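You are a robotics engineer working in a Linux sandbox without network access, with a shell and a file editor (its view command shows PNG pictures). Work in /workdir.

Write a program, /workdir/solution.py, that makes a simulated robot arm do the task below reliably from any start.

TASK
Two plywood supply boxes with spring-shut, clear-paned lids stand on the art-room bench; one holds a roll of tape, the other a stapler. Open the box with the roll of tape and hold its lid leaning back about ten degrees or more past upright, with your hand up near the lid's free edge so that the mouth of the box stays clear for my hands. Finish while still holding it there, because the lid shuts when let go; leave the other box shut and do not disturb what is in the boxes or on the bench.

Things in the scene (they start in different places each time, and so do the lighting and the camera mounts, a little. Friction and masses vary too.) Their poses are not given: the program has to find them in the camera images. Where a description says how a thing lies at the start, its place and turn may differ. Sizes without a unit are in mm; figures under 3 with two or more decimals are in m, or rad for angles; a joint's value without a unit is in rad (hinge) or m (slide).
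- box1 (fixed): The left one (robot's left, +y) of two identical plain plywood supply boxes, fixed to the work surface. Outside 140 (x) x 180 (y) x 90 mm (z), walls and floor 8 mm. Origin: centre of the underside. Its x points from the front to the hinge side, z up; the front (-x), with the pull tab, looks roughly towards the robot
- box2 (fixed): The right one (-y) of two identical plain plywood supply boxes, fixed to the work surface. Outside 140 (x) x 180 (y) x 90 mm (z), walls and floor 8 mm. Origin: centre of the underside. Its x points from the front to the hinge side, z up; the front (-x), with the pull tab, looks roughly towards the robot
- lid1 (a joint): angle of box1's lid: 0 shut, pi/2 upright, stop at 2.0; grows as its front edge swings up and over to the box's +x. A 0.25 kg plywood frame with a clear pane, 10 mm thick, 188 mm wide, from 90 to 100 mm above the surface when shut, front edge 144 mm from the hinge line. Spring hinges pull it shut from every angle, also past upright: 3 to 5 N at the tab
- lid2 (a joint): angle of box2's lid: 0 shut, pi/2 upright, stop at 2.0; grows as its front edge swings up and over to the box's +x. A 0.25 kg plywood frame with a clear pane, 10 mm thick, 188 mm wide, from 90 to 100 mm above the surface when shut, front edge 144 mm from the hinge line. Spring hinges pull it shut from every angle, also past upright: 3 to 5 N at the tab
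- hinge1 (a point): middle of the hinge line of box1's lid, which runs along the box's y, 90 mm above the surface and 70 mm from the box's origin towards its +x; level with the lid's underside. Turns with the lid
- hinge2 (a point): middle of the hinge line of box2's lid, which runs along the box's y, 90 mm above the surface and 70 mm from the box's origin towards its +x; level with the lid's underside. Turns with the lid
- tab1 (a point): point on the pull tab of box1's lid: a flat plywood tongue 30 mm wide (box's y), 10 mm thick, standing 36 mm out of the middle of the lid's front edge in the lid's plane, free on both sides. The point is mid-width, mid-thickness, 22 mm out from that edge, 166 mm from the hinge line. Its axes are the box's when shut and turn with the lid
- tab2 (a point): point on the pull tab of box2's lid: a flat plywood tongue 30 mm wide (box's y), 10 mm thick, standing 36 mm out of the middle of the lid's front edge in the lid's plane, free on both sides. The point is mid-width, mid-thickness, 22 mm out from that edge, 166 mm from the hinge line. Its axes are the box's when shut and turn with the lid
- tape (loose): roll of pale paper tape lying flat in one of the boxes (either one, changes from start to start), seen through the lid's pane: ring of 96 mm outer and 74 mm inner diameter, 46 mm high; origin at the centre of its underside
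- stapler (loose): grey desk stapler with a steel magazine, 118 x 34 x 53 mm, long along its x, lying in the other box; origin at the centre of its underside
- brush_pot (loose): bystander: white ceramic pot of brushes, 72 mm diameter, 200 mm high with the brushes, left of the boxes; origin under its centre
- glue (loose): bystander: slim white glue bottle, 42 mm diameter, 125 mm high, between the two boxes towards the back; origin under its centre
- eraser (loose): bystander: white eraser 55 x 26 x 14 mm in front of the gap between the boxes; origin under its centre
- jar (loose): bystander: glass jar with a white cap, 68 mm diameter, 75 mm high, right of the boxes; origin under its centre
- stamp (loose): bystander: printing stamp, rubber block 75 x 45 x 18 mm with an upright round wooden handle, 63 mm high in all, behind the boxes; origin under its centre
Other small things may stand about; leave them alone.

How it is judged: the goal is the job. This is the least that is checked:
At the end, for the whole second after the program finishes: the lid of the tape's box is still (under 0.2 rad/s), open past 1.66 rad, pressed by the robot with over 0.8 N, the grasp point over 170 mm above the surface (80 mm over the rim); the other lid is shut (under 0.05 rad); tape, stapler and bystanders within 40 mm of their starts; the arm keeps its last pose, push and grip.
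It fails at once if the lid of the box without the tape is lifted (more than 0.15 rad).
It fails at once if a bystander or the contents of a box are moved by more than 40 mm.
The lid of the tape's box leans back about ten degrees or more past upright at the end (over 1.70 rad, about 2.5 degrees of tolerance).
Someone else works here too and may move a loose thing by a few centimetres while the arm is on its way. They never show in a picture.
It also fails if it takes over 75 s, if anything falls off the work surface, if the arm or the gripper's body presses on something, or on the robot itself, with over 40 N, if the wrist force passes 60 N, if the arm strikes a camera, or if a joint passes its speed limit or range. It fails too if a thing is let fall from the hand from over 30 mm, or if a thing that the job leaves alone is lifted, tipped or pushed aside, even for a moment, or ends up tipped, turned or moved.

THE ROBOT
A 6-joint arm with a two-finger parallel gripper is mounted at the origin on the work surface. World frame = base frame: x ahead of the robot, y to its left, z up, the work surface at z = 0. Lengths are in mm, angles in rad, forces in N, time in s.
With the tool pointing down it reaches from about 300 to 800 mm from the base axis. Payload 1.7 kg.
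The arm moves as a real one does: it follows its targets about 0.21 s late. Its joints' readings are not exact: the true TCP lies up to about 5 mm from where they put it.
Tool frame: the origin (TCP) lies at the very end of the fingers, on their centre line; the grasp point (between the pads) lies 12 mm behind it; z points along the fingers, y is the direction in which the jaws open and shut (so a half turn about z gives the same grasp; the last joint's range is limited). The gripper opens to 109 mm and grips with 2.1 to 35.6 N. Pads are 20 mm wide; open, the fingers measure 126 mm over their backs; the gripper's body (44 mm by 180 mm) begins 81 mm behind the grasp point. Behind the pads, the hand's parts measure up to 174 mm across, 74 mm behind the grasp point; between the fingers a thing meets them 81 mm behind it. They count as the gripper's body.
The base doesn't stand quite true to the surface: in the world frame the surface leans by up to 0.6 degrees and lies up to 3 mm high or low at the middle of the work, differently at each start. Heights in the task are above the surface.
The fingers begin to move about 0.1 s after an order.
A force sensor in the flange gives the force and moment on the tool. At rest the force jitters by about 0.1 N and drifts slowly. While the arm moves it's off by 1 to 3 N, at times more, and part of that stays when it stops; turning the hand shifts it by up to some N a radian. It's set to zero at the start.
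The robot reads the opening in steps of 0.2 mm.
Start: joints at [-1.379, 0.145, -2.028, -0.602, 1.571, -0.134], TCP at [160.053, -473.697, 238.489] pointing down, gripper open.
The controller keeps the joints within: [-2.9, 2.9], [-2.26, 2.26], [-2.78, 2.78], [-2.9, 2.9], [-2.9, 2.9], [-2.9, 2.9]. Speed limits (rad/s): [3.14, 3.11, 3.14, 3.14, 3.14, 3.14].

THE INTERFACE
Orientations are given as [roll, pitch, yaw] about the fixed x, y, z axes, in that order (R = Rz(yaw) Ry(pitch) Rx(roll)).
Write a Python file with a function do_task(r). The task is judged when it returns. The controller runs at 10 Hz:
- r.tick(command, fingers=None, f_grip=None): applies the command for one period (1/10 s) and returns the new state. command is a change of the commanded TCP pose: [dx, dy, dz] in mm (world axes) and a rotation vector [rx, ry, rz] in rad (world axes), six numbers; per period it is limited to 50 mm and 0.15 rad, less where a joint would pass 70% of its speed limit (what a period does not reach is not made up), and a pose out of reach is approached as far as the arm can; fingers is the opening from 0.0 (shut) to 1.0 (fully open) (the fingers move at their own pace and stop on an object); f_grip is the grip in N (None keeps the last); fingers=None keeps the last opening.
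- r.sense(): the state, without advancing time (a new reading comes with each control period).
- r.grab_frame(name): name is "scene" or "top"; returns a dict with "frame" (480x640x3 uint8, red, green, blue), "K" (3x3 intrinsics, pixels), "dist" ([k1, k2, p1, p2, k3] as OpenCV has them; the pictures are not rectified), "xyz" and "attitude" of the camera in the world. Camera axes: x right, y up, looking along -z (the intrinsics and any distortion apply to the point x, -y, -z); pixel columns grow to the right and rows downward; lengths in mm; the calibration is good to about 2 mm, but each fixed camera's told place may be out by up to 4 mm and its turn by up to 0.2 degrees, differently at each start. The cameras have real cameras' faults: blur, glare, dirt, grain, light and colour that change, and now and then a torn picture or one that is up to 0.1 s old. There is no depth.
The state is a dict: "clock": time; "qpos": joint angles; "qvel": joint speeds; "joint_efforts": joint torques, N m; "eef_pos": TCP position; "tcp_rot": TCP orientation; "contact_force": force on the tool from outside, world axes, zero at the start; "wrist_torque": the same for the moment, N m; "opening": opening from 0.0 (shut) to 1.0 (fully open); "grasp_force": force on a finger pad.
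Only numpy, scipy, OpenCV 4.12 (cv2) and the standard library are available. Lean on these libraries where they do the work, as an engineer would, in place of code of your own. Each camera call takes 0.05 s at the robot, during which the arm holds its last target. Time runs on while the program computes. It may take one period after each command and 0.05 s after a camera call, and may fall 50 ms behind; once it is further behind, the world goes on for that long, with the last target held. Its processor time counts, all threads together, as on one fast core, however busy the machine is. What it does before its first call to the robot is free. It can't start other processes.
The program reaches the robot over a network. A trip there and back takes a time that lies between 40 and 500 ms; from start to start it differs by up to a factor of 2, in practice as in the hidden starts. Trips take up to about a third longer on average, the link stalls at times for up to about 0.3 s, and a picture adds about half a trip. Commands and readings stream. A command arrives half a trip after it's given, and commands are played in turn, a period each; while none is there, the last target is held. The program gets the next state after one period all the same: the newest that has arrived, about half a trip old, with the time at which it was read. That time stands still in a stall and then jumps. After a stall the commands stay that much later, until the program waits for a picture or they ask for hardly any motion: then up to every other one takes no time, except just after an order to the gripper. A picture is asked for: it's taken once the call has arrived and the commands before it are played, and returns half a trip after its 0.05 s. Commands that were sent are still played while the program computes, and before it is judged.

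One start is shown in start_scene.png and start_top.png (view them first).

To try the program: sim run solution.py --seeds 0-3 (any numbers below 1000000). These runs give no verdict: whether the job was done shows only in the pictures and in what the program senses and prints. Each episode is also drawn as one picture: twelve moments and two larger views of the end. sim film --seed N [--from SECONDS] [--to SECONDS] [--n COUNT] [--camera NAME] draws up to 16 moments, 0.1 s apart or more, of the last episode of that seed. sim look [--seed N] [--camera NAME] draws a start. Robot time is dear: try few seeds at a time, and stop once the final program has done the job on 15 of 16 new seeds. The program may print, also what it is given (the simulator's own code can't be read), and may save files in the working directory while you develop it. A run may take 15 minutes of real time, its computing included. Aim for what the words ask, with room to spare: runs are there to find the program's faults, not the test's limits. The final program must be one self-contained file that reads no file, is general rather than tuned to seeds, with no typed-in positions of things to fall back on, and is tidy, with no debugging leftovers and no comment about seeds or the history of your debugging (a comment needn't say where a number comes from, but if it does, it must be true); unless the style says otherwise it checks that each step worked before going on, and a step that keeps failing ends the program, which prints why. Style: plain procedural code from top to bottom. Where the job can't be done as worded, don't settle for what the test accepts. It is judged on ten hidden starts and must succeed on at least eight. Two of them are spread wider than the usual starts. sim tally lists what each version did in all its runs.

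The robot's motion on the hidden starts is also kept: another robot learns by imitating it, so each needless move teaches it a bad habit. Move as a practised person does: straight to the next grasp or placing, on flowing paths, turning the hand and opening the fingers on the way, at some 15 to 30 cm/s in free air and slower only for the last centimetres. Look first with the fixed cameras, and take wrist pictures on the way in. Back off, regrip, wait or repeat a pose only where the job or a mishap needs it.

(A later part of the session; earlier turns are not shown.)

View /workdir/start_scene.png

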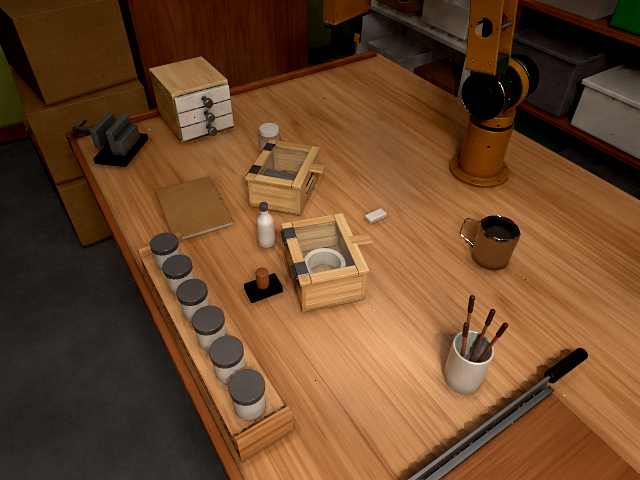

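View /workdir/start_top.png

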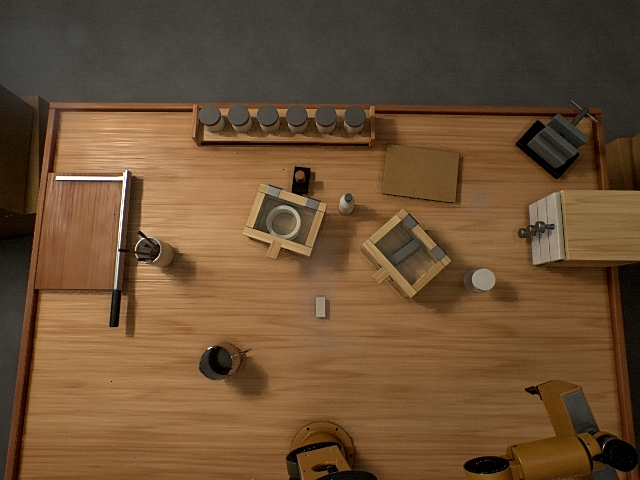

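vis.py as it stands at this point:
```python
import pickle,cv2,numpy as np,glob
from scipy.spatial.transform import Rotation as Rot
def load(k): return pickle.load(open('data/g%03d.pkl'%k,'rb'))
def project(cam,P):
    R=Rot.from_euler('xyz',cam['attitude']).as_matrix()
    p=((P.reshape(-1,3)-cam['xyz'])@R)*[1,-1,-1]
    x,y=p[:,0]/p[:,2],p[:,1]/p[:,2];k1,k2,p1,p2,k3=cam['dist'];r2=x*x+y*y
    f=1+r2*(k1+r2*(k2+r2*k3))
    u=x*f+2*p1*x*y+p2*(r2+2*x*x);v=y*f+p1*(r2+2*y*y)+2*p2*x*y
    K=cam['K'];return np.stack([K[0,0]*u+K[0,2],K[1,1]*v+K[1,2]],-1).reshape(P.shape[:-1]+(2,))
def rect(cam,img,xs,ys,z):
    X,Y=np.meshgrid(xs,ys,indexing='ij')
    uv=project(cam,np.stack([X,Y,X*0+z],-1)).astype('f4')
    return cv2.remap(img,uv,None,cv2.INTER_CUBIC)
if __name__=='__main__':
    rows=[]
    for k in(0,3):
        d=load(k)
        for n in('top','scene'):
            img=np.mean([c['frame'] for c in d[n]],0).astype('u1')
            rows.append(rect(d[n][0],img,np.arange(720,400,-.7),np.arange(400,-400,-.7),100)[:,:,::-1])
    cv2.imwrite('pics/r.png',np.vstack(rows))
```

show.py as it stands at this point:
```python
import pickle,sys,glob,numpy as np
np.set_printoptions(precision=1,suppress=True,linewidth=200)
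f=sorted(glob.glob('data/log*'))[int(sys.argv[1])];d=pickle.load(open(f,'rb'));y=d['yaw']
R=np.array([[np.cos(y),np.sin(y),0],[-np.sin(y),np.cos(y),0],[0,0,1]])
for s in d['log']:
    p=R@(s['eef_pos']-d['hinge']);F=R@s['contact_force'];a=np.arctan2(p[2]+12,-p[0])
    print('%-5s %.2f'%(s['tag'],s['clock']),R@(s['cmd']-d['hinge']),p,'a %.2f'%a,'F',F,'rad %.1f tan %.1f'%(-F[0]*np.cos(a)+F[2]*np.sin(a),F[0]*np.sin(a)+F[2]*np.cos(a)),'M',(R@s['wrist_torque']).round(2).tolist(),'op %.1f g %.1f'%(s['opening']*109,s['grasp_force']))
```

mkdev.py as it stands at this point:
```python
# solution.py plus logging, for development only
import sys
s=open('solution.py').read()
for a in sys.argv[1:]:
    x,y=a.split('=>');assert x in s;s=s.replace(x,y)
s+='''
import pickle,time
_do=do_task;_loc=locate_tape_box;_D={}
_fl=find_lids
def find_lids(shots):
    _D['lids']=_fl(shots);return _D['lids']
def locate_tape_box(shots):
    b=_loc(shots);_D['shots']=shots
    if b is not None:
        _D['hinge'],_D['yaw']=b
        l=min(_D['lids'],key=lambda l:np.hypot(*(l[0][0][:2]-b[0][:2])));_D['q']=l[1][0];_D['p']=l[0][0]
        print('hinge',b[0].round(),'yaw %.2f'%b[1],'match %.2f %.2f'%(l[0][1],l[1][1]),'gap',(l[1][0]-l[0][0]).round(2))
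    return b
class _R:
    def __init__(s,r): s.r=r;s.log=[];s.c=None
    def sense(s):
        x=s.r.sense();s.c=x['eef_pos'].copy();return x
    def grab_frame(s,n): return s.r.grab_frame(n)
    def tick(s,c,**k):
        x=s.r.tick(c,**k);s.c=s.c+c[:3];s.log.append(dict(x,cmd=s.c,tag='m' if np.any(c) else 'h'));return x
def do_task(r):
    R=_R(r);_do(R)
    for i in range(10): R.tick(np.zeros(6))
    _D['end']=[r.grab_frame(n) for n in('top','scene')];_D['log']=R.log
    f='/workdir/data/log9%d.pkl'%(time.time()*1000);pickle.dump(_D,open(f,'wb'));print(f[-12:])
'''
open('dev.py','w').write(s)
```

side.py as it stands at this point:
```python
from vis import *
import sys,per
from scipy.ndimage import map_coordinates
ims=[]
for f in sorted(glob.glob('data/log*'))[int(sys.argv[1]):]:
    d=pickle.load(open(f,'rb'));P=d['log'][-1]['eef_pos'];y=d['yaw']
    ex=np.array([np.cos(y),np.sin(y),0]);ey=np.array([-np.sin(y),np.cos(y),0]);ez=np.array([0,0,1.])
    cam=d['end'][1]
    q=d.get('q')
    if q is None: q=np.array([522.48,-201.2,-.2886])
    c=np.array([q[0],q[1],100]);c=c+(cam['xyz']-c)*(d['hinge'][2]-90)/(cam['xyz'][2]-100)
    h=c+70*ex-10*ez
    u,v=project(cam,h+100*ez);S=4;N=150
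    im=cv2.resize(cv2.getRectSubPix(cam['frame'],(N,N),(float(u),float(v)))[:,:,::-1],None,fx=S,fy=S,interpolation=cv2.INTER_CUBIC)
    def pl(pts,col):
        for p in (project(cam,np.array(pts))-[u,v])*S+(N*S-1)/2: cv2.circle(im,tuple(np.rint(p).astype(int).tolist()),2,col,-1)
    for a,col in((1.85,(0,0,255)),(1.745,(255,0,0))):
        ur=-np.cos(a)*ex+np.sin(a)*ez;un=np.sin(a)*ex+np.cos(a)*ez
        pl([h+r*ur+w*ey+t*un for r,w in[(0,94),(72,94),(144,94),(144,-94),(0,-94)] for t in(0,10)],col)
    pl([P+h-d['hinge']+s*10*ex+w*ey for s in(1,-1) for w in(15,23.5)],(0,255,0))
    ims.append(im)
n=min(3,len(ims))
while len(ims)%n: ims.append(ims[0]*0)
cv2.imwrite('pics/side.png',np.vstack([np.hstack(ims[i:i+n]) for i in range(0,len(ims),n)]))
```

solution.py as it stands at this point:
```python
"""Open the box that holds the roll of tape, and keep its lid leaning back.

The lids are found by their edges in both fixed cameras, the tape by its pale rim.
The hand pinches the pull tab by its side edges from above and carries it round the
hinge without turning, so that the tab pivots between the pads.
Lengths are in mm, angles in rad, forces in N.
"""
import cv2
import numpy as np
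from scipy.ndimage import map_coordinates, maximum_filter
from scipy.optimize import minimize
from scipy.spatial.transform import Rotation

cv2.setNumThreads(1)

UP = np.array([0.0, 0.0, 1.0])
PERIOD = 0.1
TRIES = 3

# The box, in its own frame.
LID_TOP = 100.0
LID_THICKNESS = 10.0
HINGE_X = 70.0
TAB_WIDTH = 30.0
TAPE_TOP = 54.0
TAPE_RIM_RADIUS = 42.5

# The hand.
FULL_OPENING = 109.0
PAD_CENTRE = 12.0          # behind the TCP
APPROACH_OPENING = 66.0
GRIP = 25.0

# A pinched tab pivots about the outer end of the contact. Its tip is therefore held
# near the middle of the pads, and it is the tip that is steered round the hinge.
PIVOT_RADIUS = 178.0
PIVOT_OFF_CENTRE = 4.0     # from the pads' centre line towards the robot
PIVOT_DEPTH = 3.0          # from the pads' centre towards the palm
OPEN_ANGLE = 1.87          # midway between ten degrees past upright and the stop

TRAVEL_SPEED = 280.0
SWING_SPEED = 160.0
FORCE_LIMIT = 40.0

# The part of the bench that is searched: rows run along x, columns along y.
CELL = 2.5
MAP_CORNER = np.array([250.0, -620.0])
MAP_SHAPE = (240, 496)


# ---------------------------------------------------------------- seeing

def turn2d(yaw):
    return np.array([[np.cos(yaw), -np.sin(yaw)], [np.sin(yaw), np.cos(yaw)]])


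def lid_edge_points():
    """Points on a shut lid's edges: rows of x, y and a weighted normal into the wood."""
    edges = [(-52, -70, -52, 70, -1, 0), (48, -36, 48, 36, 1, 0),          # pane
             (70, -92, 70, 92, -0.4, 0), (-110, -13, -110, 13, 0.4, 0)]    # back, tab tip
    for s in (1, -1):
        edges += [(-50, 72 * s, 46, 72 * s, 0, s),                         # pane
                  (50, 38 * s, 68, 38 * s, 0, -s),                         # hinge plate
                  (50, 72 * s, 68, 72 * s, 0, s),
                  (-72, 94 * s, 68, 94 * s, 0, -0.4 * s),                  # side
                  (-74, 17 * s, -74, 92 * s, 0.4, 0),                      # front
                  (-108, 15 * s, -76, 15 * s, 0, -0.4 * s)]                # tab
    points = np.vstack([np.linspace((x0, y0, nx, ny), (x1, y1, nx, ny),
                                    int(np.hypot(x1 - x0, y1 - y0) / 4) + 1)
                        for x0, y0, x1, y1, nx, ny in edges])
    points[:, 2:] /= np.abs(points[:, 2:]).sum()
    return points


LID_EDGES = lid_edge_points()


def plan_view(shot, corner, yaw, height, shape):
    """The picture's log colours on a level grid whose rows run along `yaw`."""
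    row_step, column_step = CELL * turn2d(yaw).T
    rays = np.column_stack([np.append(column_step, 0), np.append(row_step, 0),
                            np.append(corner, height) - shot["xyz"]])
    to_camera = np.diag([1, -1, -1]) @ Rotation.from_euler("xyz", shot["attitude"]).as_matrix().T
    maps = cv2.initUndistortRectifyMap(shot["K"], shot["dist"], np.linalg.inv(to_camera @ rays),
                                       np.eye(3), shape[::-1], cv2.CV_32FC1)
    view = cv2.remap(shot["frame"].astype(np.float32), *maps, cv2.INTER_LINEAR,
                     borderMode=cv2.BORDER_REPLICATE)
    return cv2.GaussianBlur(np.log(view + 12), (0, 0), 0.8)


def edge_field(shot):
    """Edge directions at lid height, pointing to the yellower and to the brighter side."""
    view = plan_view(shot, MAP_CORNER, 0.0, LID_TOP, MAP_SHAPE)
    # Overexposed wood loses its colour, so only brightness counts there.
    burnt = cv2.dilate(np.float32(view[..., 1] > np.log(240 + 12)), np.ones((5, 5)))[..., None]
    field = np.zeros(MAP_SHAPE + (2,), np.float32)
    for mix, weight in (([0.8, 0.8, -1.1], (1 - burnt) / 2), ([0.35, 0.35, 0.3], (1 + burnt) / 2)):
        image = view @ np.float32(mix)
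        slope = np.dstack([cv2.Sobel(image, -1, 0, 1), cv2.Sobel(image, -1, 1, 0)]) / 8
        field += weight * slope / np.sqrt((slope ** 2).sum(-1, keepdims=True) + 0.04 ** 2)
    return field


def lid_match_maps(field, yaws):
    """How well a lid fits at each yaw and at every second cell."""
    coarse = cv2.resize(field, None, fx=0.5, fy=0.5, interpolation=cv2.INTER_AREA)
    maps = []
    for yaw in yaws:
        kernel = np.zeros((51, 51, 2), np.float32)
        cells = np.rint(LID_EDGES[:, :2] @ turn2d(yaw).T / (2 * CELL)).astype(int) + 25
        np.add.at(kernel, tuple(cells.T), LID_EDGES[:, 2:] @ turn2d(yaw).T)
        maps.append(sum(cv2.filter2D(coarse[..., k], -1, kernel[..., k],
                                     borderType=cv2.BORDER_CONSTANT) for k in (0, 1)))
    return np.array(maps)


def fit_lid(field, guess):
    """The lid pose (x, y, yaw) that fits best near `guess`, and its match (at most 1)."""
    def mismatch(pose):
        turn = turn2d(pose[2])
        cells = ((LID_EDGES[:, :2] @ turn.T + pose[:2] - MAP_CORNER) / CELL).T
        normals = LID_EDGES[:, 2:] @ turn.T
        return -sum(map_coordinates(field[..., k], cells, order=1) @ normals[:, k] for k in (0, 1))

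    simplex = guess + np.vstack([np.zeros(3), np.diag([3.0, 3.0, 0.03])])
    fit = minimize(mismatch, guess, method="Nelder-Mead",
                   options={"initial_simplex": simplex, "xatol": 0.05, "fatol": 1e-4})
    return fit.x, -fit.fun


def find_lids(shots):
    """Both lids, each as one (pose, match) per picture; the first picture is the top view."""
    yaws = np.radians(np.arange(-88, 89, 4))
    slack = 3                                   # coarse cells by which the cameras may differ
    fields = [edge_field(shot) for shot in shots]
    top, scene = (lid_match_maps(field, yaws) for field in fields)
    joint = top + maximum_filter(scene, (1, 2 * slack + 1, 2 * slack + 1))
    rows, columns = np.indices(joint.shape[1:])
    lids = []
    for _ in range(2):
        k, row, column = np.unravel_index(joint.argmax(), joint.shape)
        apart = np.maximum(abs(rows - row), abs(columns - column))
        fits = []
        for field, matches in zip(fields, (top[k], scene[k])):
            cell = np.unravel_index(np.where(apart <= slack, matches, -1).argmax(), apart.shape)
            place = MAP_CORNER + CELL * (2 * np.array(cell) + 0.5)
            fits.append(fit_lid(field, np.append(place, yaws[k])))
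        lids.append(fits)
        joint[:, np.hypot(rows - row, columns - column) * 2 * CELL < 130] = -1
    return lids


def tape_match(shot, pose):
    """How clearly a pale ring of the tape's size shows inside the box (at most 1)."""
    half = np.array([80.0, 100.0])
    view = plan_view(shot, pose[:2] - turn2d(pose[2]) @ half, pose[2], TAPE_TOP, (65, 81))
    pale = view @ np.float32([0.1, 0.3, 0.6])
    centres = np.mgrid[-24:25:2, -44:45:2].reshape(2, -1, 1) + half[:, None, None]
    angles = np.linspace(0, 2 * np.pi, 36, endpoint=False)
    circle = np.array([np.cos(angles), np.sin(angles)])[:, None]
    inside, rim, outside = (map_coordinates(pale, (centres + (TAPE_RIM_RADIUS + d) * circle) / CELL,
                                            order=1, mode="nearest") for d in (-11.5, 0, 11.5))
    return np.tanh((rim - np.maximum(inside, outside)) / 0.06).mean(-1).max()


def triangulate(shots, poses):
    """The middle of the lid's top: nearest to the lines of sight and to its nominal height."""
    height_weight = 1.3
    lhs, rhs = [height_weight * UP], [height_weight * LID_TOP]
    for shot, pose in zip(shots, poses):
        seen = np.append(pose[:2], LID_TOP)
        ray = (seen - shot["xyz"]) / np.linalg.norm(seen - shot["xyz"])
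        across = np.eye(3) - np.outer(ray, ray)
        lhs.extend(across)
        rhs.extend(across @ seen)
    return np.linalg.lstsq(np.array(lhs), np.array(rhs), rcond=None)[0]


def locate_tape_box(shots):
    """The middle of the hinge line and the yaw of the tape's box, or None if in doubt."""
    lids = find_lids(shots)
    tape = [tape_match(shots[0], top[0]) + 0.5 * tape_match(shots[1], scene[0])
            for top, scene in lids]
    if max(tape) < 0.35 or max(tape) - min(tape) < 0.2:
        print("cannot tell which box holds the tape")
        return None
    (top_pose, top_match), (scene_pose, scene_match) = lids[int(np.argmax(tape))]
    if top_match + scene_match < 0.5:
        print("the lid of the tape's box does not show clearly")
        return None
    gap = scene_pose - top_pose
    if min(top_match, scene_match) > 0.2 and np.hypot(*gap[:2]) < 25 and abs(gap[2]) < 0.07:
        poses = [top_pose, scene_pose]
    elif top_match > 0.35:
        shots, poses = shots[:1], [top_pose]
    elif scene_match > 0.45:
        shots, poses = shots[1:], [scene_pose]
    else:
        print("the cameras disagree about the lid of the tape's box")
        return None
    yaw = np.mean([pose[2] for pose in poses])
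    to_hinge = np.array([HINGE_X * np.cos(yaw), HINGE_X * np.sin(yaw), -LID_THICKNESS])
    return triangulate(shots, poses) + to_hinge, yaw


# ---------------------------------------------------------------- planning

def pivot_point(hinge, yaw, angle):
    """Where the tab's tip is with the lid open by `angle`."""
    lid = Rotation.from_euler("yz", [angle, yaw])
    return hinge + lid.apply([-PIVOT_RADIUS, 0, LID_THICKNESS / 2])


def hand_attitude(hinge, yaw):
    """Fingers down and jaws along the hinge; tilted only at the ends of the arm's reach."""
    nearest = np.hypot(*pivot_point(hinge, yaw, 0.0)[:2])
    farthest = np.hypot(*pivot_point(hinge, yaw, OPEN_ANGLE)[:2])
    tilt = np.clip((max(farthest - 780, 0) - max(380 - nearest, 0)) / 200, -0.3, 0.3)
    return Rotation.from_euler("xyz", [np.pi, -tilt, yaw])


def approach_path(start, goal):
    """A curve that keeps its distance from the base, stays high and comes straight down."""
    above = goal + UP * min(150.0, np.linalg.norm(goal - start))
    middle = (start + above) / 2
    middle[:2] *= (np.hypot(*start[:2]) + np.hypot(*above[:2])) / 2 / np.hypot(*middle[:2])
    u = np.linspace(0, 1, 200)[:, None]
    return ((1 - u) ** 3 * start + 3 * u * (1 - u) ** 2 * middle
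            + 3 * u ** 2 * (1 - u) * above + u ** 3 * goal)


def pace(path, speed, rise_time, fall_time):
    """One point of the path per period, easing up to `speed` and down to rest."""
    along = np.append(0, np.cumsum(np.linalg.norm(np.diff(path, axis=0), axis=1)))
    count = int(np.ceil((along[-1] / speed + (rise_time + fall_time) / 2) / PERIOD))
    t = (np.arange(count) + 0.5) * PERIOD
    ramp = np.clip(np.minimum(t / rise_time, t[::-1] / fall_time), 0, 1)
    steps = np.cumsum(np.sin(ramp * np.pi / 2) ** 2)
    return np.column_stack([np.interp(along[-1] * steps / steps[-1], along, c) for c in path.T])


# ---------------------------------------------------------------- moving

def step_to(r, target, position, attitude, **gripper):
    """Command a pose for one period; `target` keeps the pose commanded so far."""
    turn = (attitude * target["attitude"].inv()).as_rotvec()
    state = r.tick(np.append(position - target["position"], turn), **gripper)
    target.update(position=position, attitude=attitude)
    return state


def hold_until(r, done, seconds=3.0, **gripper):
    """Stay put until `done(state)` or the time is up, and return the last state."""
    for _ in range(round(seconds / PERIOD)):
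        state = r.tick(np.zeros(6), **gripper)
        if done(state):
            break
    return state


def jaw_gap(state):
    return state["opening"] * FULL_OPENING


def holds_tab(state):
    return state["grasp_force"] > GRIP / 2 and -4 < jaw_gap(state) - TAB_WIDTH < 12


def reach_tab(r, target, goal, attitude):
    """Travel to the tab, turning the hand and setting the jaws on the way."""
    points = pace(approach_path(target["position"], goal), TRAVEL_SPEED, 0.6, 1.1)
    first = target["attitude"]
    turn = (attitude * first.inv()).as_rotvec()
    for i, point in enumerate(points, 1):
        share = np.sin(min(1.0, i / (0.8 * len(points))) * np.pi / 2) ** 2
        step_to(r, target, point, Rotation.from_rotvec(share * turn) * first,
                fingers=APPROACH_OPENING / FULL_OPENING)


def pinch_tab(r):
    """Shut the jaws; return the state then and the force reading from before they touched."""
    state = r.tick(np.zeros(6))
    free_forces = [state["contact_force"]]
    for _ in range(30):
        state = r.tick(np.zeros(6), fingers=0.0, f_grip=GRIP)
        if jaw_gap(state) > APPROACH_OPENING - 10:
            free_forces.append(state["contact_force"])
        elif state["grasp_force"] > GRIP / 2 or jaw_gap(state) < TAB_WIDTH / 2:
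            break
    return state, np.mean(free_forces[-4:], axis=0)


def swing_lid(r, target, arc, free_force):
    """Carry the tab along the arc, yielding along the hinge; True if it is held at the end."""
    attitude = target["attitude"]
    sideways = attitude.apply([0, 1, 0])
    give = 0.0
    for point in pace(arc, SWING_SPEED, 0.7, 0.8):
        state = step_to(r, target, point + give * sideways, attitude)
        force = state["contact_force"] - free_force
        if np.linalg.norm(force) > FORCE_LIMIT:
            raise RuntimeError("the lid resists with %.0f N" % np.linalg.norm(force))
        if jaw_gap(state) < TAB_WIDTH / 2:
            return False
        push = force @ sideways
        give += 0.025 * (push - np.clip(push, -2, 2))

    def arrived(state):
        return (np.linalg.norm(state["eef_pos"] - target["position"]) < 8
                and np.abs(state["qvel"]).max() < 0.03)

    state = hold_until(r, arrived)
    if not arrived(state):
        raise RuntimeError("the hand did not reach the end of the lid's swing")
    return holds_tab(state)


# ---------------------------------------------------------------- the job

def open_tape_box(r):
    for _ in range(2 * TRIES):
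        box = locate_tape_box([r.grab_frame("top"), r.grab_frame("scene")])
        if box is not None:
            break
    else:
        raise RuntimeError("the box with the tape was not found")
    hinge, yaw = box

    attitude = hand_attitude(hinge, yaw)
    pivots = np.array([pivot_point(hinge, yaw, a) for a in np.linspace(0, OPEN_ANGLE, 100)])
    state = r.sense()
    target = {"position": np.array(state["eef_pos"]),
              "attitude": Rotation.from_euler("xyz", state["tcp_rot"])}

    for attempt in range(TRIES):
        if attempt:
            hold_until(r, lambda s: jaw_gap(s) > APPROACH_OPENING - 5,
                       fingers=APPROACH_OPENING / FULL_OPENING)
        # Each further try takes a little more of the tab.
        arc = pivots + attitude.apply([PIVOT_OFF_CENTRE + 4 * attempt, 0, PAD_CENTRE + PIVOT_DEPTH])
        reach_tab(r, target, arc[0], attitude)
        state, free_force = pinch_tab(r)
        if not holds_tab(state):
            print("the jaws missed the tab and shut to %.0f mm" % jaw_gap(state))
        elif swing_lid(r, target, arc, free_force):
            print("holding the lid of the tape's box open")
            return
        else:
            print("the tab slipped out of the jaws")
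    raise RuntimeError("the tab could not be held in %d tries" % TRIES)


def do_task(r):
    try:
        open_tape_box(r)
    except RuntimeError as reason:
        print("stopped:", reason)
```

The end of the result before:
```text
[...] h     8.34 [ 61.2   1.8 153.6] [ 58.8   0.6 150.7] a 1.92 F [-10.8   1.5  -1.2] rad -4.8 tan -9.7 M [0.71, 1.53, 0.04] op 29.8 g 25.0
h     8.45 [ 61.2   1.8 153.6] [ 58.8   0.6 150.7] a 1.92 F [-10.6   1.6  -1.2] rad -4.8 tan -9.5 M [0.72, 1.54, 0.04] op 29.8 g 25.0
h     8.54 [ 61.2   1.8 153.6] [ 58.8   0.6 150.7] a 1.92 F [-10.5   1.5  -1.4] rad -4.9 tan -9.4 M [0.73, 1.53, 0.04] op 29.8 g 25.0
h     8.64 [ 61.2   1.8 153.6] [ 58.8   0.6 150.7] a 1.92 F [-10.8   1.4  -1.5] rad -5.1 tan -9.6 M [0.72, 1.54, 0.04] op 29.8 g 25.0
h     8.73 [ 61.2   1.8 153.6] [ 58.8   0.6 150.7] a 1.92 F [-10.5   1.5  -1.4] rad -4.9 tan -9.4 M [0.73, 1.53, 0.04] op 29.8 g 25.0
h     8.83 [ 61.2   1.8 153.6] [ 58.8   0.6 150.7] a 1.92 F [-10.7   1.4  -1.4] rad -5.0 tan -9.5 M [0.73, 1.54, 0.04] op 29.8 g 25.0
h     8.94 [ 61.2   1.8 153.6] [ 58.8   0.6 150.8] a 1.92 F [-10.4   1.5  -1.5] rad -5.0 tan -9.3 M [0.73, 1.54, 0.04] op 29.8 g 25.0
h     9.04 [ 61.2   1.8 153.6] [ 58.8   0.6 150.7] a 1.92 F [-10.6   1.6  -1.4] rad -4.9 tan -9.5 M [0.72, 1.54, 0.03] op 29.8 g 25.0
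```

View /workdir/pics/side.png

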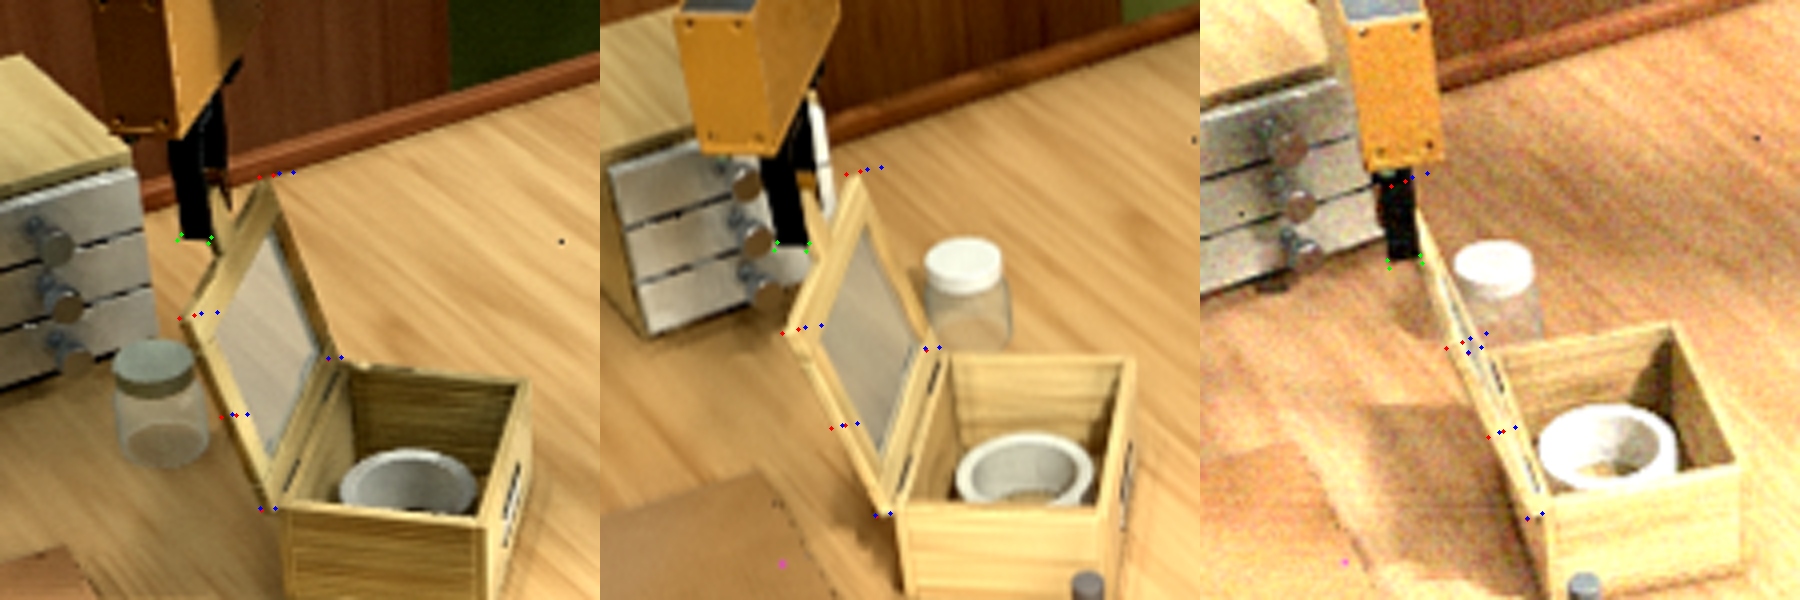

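```bash
cd /workdir; cat > meas.py <<'E'
from vis import *
import sys
from scipy.ndimage import map_coordinates
np.set_printoptions(precision=1,suppress=True,linewidth=200)
ez=np.array([0,0,1.]);ims=[]
for f in sorted(glob.glob('data/log9*'))[int(sys.argv[1]):]:
    d=pickle.load(open(f,'rb'));y=d['yaw'];ex=np.array([np.cos(y),np.sin(y),0]);ey=np.array([-np.sin(y),np.cos(y),0])
    A=np.arange(1.5,2.05,.005);S=[];H=[]
    for cam,q in zip(d['end'],(d['p'],d['q'])):
        c=np.array([q[0],q[1],100]);c=c+(cam['xyz']-c)*(d['hinge'][2]-90)/(cam['xyz'][2]-100);h=c+70*ex-10*ez;H.append(h)
        im=cv2.GaussianBlur(np.log(cam['frame'].astype('f4')+12),(0,0),.7)
        gx,gy=cv2.Sobel(im,-1,1,0)/8,cv2.Sobel(im,-1,0,1)/8;s=[]
        for a in A:
            ur=-np.cos(a)*ex+np.sin(a)*ez;un=np.sin(a)*ex+np.cos(a)*ez;tot=0
            tf=10 if (cam['xyz']-h)@un>0 else 0;ys=np.sign((cam['xyz']-h)@ey)
            segs=[(144,20,144,94,0),(144,-20,144,-94,0),(144,20,144,94,10),(144,-20,144,-94,10),(40,94*ys,144,94*ys,0),(40,94*ys,144,94*ys,10),(40,-94*ys,144,-94*ys,tf),(122,-72,122,72,tf),(40,72,122,72,tf),(40,-72,122,-72,tf)]
            for r0,w0,r1,w1,t in segs:
                n=int(np.hypot(r1-r0,w1-w0)/3);rw=np.linspace((r0,w0),(r1,w1),n)
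                uv=project(cam,h+rw[:,:1]*ur+rw[:,1:]*ey+t*un);tt=uv[-1]-uv[0];tt/=np.linalg.norm(tt)
                v=np.array([map_coordinates(gx[...,k],uv.T[::-1],order=1)*tt[1]-map_coordinates(gy[...,k],uv.T[::-1],order=1)*tt[0] for k in range(3)])
                tot+=np.linalg.norm(np.tanh(v/.05).sum(1))
            s.append(tot)
        S.append(np.array(s))
    a=A[(S[0]+S[1]).argmax()]
    L=d['log'];R=np.array([ex,ey,ez]);F=np.array([s['contact_force'] for s in L]);op=np.array([s['opening']*109 for s in L]);i=np.argmax(op<50)
    F=(F-F[i-4:i-1].mean(0))@R.T;q=np.array([s['qpos'] for s in L])
    print(f[-12:],'lid %.2f (top %.2f scene %.2f)'%(a,A[S[0].argmax()],A[S[1].argmax()]),'dev',R@(L[-1]['eef_pos']-L[-1]['cmd']),'Fend',F[-1],'Fmax',abs(F[i:]).max(0),'gap %.1f'%op[-1],'q3 %.2f %.2f'%(q[:,2].min(),q[:,2].max()),'z %.0f'%L[-1]['eef_pos'][2])
    cam=d['end'][1];h=H[1];u,v=project(cam,h+90*ez-10*ex);K=3;N=160
    im=cv2.resize(cv2.getRectSubPix(cam['frame'],(N,N),(float(u),float(v)))[:,:,::-1],None,fx=K,fy=K,interpolation=cv2.INTER_CUBIC)
    ur=-np.cos(a)*ex+np.sin(a)*ez;un=np.sin(a)*ex+np.cos(a)*ez
    for p in (project(cam,np.array([h+r*ur+w*ey+t*un for r,w in[(0,94),(144,94),(144,-94),(0,-94)] for t in(0,10)]))-[u,v])*K+(N*K-1)/2: cv2.circle(im,tuple(np.rint(p).astype(int).tolist()),2,(0,0,255),-1)
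    cv2.putText(im,'%s %.2f'%(f[-9:-4],a),(5,470),0,.7,(255,0,0),2);ims.append(im)
n=min(4,len(ims))
while len(ims)%n: ims.append(ims[0]*0)
cv2.imwrite('pics/side.png',np.vstack([np.hstack(ims[i:i+n]) for i in range(0,len(ims),n)]))
E
sim run dev.py --seeds 3-7 | grep -v drawn; python3 meas.py 0
```

View /workdir/pics/side.png

```text
seed 3: ran (15.02 s, 0.5 s of it while the program computed)
  peaks (forces smoothed over 0.04 s; joint_speed as a share of its limit): {'wrist_N': 18.19, 'joint_speed': 0.22}
  printed:
    hinge [635. 176.  89.] yaw -0.04 match 0.55 0.52 gap [4.64 5.16 0.02]
    stopped: the hand did not reach the end of the lid's swing
    24461694.pkl
seed 4: ran (11.46 s, 0.48 s of it while the program computed)
  peaks (forces smoothed over 0.04 s; joint_speed as a share of its limit): {'wrist_N': 14.73, 'joint_speed': 0.24}
  printed:
    hinge [676. 139.  92.] yaw 0.29 match 0.64 0.72 gap [-5.39 -8.26  0.01]
    holding the lid of the tape's box open
    24459149.pkl
seed 5: ran (11.9 s, 0.5 s of it while the program computed)
  peaks (forces smoothed over 0.04 s; joint_speed as a share of its limit): {'wrist_N': 19.49, 'joint_speed': 0.24}
  printed:
    hinge [ 598. -139.   90.] yaw -0.38 match 0.82 0.66 gap [ 2.9  -4.99  0.  ]
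    holding the lid of the tape's box open
    24459767.pkl
seed 6: ran (11.0 s, 0.45 s of it while the program computed)
  peaks (forces smoothed over 0.04 s; joint_speed as a share of its limit): {'wrist_N': 28.06, 'joint_speed': 0.22}
  printed:
    hinge [ 574. -346.   90.] yaw -0.49 match 0.55 0.57 gap [ 4.18 -0.68  0.01]
    holding the lid of the tape's box open
    24459544.pkl
seed 7: ran (10.59 s, 0.47 s of it while the program computed)
  peaks (forces smoothed over 0.04 s; joint_speed as a share of its limit): {'wrist_N': 20.64, 'joint_speed': 0.23}
  printed:
    hinge [ 641. -257.   90.] yaw -0.10 match 0.66 0.64 gap [-4.43  4.05 -0.01]
    holding the lid of the tape's box open
    24466786.pkl
5 run
24413025.pkl lid 1.87 (top 1.80 scene 1.87) dev [-2.4  1.9 -3.2] Fend [-6.1 -1.8 -0.7] Fmax [11.4 12.6 15.7] gap 29.8 q3 -2.43 -1.40 z 240
24413050.pkl lid 1.84 (top 1.86 scene 1.84) dev [-2.5  1.5 -4.2] Fend [-7.  -3.3 -3.8] Fmax [12.5 10.7 15.7] gap 29.8 q3 -2.22 -1.11 z 238
24413241.pkl lid 1.84 (top 1.83 scene 1.84) dev [-2.5 -1.2 -2.9] Fend [-6.4  4.6 -1.4] Fmax [14.1  7.5 15.1] gap 29.8 q3 -2.37 -1.28 z 243
24459149.pkl lid 1.85 (top 1.81 scene 1.85) dev [-1.3  2.3 -3.3] Fend [-6.6  6.7 -1.6] Fmax [13.9 10.8 14.9] gap 29.8 q3 -2.23 -0.97 z 242
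24459544.pkl lid 1.90 (top 1.89 scene 1.90) dev [-3.3  0.1 -6.7] Fend [-8.8  1.7 -6.9] Fmax [14.7 22.6 13.9] gap 29.8 q3 -2.24 -1.09 z 237
24459767.pkl lid 1.84 (top 1.81 scene 1.84) dev [-3.4  2.9 -4.8] Fend [-7.4  1.9 -4.9] Fmax [12.  12.3 18. ] gap 29.8 q3 -2.43 -1.38 z 239
24461694.pkl lid 1.84 (top 1.84 scene 1.91) dev [-5.1  6.4 -4.4] Fend [-7.9  8.9 -4.6] Fmax [14.  10.3 18.8] gap 29.8 q3 -2.31 -1.17 z 238
24466786.pkl lid 1.86 (top 1.82 scene 1.87) dev [-1.1  0.6 -2.9] Fend [-6.   3.6 -0.8] Fmax [13.7 13.1 12.6] gap 29.8 q3 -2.14 -0.98 z 241
```

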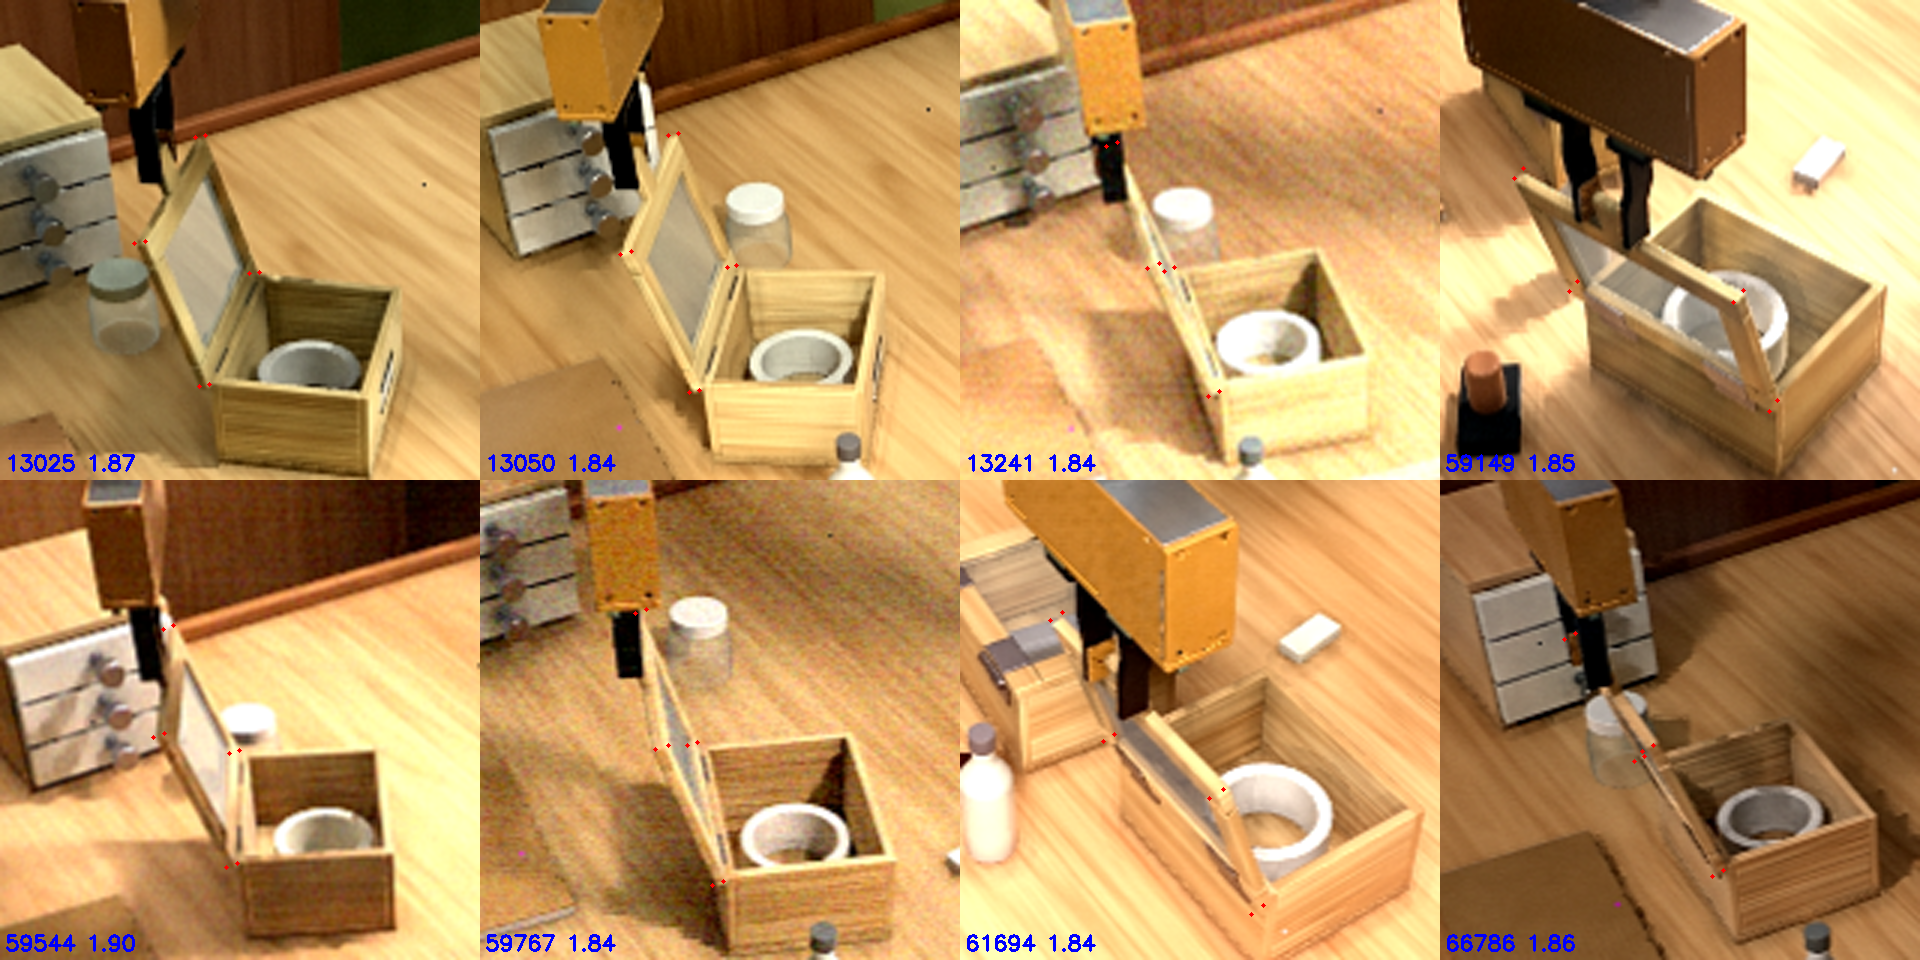

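```bash
cd /workdir; python3 show.py -4 | cut -c1-150 | tail -58 | awk 'NR<18||NR%3==0'
python3 - <<'E'
s=open('solution.py').read()
s=s.replace('target["position"]) < 8','target["position"]) < ARM_FLEX').replace("FORCE_LIMIT = 40.0","FORCE_LIMIT = 50.0\nARM_FLEX = 15.0            # how far the lid's pull may keep the hand from its target")
open('solution.py','w').write(s)
E
python3 mkdev.py "    return Rotation.from_euler(\"xyz\", [np.pi, -tilt=>    tilt=.3
    return Rotation.from_euler(\"xyz\", [np.pi, -tilt"; sim run dev.py --seeds 9| grep -v drawn
python3 mkdev.py "    return Rotation.from_euler(\"xyz\", [np.pi, -tilt=>    tilt=-.2
    return Rotation.from_euler(\"xyz\", [np.pi, -tilt"; sim run dev.py --seeds 15| grep -v drawn
python3 mkdev.py "PIVOT_OFF_CENTRE + 4 * attempt=>PIVOT_OFF_CENTRE + (-24 if attempt==0 else 0)"; sim run dev.py --seeds 16| grep -v drawn
python3 mkdev.py "PIVOT_OFF_CENTRE + 4 * attempt=>PIVOT_OFF_CENTRE - 8"; sim run dev.py --seeds 0| grep -v drawn
python3 meas.py -4
```

View /workdir/pics/side.png

```text
m     3.02 [-174.3   -1.1   10.4] [-183.5  -41.3   91.6] a 0.51 F [-2.9 -1.4  0.2] rad 2.6 tan -1.2 M [-0.01, 0.05, -0.02] op 66.1 g 0.0
m     3.12 [-174.1   -0.3    0.8] [-179.2  -26.9   75.3] a 0.45 F [-2.4 -0.1  1.2] rad 2.7 tan 0.1 M [-0.02, 0.07, -0.03] op 66.1 g 0.0
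m     3.21 [-174.    -0.1   -5.4] [-176.3  -16.3   58.2] a 0.38 F [-1.4  0.3  2.5] rad 2.2 tan 1.8 M [-0.03, 0.07, -0.03] op 66.1 g 0.0
m     3.33 [-174.    -0.    -8.7] [-174.4   -7.6   37.6] a 0.28 F [-2.4 -0.2  1.6] rad 2.7 tan 0.9 M [-0.03, 0.08, -0.04] op 66.1 g 0.0
m     3.42 [-174.    -0.    -9.9] [-173.6   -3.7   23.8] a 0.20 F [-3.1 -0.5  1.4] rad 3.3 tan 0.7 M [-0.03, 0.08, -0.03] op 66.1 g 0.0
m     3.53 [-174.    0.  -10.] [-173.3   -1.3   10.1] a 0.13 F [-2.1 -1.8 -0.7] rad 2.0 tan -0.9 M [-0.05, 0.07, -0.03] op 66.1 g 0.0
h     3.62 [-174.    0.  -10.] [-173.2   -0.4    2.7] a 0.08 F [-2.7 -1.7  0.8] rad 2.7 tan 0.5 M [-0.04, 0.07, -0.03] op 66.1 g 0.0
h     3.73 [-174.    0.  -10.] [-173.2   -0.2   -2.8] a 0.05 F [-2.  -1.2  0.4] rad 2.1 tan 0.3 M [-0.04, 0.09, -0.04] op 66.1 g 0.0
h     3.83 [-174.    0.  -10.] [-173.3   -0.2   -6.1] a 0.03 F [-2.3 -1.5 -0. ] rad 2.3 tan -0.1 M [-0.05, 0.07, -0.03] op 66.1 g 0.0
h     3.91 [-174.    0.  -10.] [-173.3   -0.2   -7.3] a 0.03 F [-2.5 -0.9 -0.1] rad 2.5 tan -0.2 M [-0.03, 0.08, -0.04] op 66.1 g 0.0
h     4.03 [-174.    0.  -10.] [-173.3   -0.2   -8. ] a 0.02 F [-2.3 -1.1  0.1] rad 2.3 tan 0.1 M [-0.03, 0.07, -0.04] op 64.1 g 0.0
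h     4.13 [-174.    0.  -10.] [-173.4   -0.2   -8.4] a 0.02 F [-2.3 -1.   0.2] rad 2.3 tan 0.2 M [-0.03, 0.07, -0.05] op 50.2 g 0.0
h     4.20 [-174.    0.  -10.] [-173.4    1.2   -8.8] a 0.02 F [-4.6 15.8  1.4] rad 4.6 tan 1.3 M [2.82, 0.59, 0.0] op 40.1 g 7.4
h     4.33 [-174.    0.  -10.] [-173.4    6.4   -9.3] a 0.02 F [ 0.2 21.   4.2] rad -0.2 tan 4.2 M [4.35, -0.36, -0.29] op 29.8 g 24.9
m     4.42 [-174.     0.    -9.8] [-173.4    6.4   -9.3] a 0.02 F [-1.5 21.4  3.9] rad 1.5 tan 3.9 M [4.43, -0.09, -0.28] op 29.8 g 24.9
m     4.53 [-173.9    0.5   -8.1] [-173.5    6.4   -9.3] a 0.02 F [-1.3 21.2  4.2] rad 1.4 tan 4.2 M [4.43, -0.08, -0.28] op 29.8 g 24.9
m     4.63 [-173.7    1.    -3.7] [-173.4    6.4   -9.3] a 0.02 F [-1.5 21.3  3.9] rad 1.5 tan 3.9 M [4.43, -0.08, -0.28] op 29.8 g 24.9
m     4.72 [-173.1    1.5    4. ] [-173.5    6.4   -9.3] a 0.02 F [-1.4 21.4  3.8] rad 1.5 tan 3.7 M [4.44, -0.08, -0.28] op 29.8 g 24.9
m     5.03 [-164.3    3.1   43.1] [-173.5    6.4   -7.5] a 0.03 F [11.9 17.3 -4.8] rad -12.1 tan -4.5 M [3.62, -2.47, -0.45] op 29.8 g 24.9
m     5.33 [-143.6    4.2   84.6] [-171.8    6.4   15.7] a 0.16 F [ 4.9 12.5 -7.7] rad -6.0 tan -6.9 M [2.47, -1.01, -0.25] op 29.8 g 25.0
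m     5.63 [-112.9    4.9  119.3] [-159.2    6.4   55.6] a 0.40 F [-7.9  9.3 -2.7] rad 6.2 tan -5.5 M [1.7, 1.35, -0.23] op 29.8 g 25.0
m     5.92 [-74.3   5.5 144.9] [-134.5    6.4   93. ] a 0.66 F [-12.4   6.5   0.7] rad 10.2 tan -7.1 M [1.23, 2.04, -0.27] op 30.0 g 25.0
m     6.22 [-30.4   5.7 159.7] [-100.9    6.4  125.2] a 0.94 F [-2.3  3.  -9.8] rad -6.5 tan -7.7 M [0.59, 0.08, -0.25] op 30.0 g 25.0
m     6.50 [ 15.7   5.9 162.7] [-62.6   6.3 145.6] a 1.19 F [-5.5  2.1 -9.5] rad -6.8 tan -8.6 M [0.38, 0.76, -0.19] op 30.0 g 25.0
m     6.83 [ 50.6   6.  156.9] [-14.    6.2 156.3] a 1.49 F [-6.7  1.2 -7.4] rad -6.8 tan -7.2 M [0.27, 1.21, -0.12] op 29.8 g 25.0
m     7.12 [ 61.1   6.  153.7] [ 28.9   6.2 154.3] a 1.74 F [-9.4  0.9 -5.8] rad -7.3 tan -8.3 M [0.19, 1.59, -0.08] op 29.8 g 25.0
h     7.43 [ 61.2   6.  153.6] [ 53.3   6.  148.4] a 1.89 F [-10.    1.1  -5.4] rad -8.3 tan -7.7 M [0.15, 1.78, -0.08] op 29.8 g 25.0
h     7.72 [ 61.2   6.  153.6] [ 57.7   6.1 147. ] a 1.92 F [-10.9   0.5  -6.6] rad -9.9 tan -8.0 M [0.12, 1.92, -0.11] op 29.8 g 25.0
h     8.03 [ 61.2   6.  153.6] [ 58.    6.1 146.9] a 1.92 F [-11.1   0.4  -7.1] rad -10.5 tan -8.0 M [0.11, 1.95, -0.05] op 29.8 g 25.0
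h     8.31 [ 61.2   6.  153.6] [ 58.    6.1 146.9] a 1.92 F [-11.    0.2  -6.8] rad -10.2 tan -8.0 M [0.1, 1.96, -0.05] op 29.8 g 25.0
h     8.62 [ 61.2   6.  153.6] [ 58.    6.1 147. ] a 1.92 F [-11.    0.3  -6.8] rad -10.2 tan -8.0 M [0.11, 1.96, -0.05] op 29.8 g 25.0
seed 9: ran (12.02 s, 0.48 s of it while the program computed)
  peaks (forces smoothed over 0.04 s; joint_speed as a share of its limit): {'wrist_N': 20.06, 'joint_speed': 0.23}
  printed:
    hinge [697. -25.  90.] yaw 0.22 match 0.84 0.55 gap [-4.89  3.96 -0.01]
    holding the lid of the tape's box open
    24551441.pkl
1 run
seed 15: ran (12.27 s, 0.49 s of it while the program computed)
  peaks (forces smoothed over 0.04 s; joint_speed as a share of its limit): {'wrist_N': 17.68, 'joint_speed': 0.21}
  printed:
    hinge [612. 216.  90.] yaw -0.20 match 0.61 0.63 gap [ 2.65 -0.97 -0.  ]
    holding the lid of the tape's box open
    24562423.pkl
1 run
seed 16: ran (15.27 s, 0.47 s of it while the program computed)
  peaks (forces smoothed over 0.04 s; joint_speed as a share of its limit): {'wrist_N': 20.78, 'joint_speed': 0.24}
  printed:
    hinge [535. 377.  88.] yaw 0.60 match 0.73 0.74 gap [1.101e+01 7.210e+00 1.000e-02]
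    the jaws missed the tab and shut to 9 mm
    holding the lid of the tape's box open
    24576784.pkl
1 run
seed 0: ran (11.35 s, 0.5 s of it while the program computed)
  peaks (forces smoothed over 0.04 s; joint_speed as a share of its limit): {'wrist_N': 22.69, 'joint_speed': 0.25}
  printed:
    hinge [ 596. -213.   92.] yaw -0.28 match 0.71 0.66 gap [-10.81  -5.06  -0.02]
    holding the lid of the tape's box open
    24587492.pkl
1 run
24551441.pkl lid 1.86 (top 1.95 scene 1.86) dev [-1.4  2.8 -4.8] Fend [-8.8  9.6 -8. ] Fmax [ 8.9 11.8 20.4] gap 29.7 q3 -2.33 -1.34 z 241
24562423.pkl lid 1.85 (top 1.86 scene 1.98) dev [-5.3  2.  -5.1] Fend [-8.  -5.3 -6.1] Fmax [12.2 14.2 10.9] gap 30.0 q3 -2.21 -0.96 z 238
24576784.pkl lid 1.88 (top 1.89 scene 1.87) dev [-2.2 -0.1 -4.2] Fend [-9.   0.2 -7.9] Fmax [ 9.1 10.3 19. ] gap 29.8 q3 -2.44 -1.18 z 237
24587492.pkl lid 1.79 (top 1.86 scene 1.79) dev [-0.5 -1.7 -0.7] Fend [-4.7  4.4  3.7] Fmax [21.7  7.4 10.5] gap 29.8 q3 -2.40 -1.32 z 245
```

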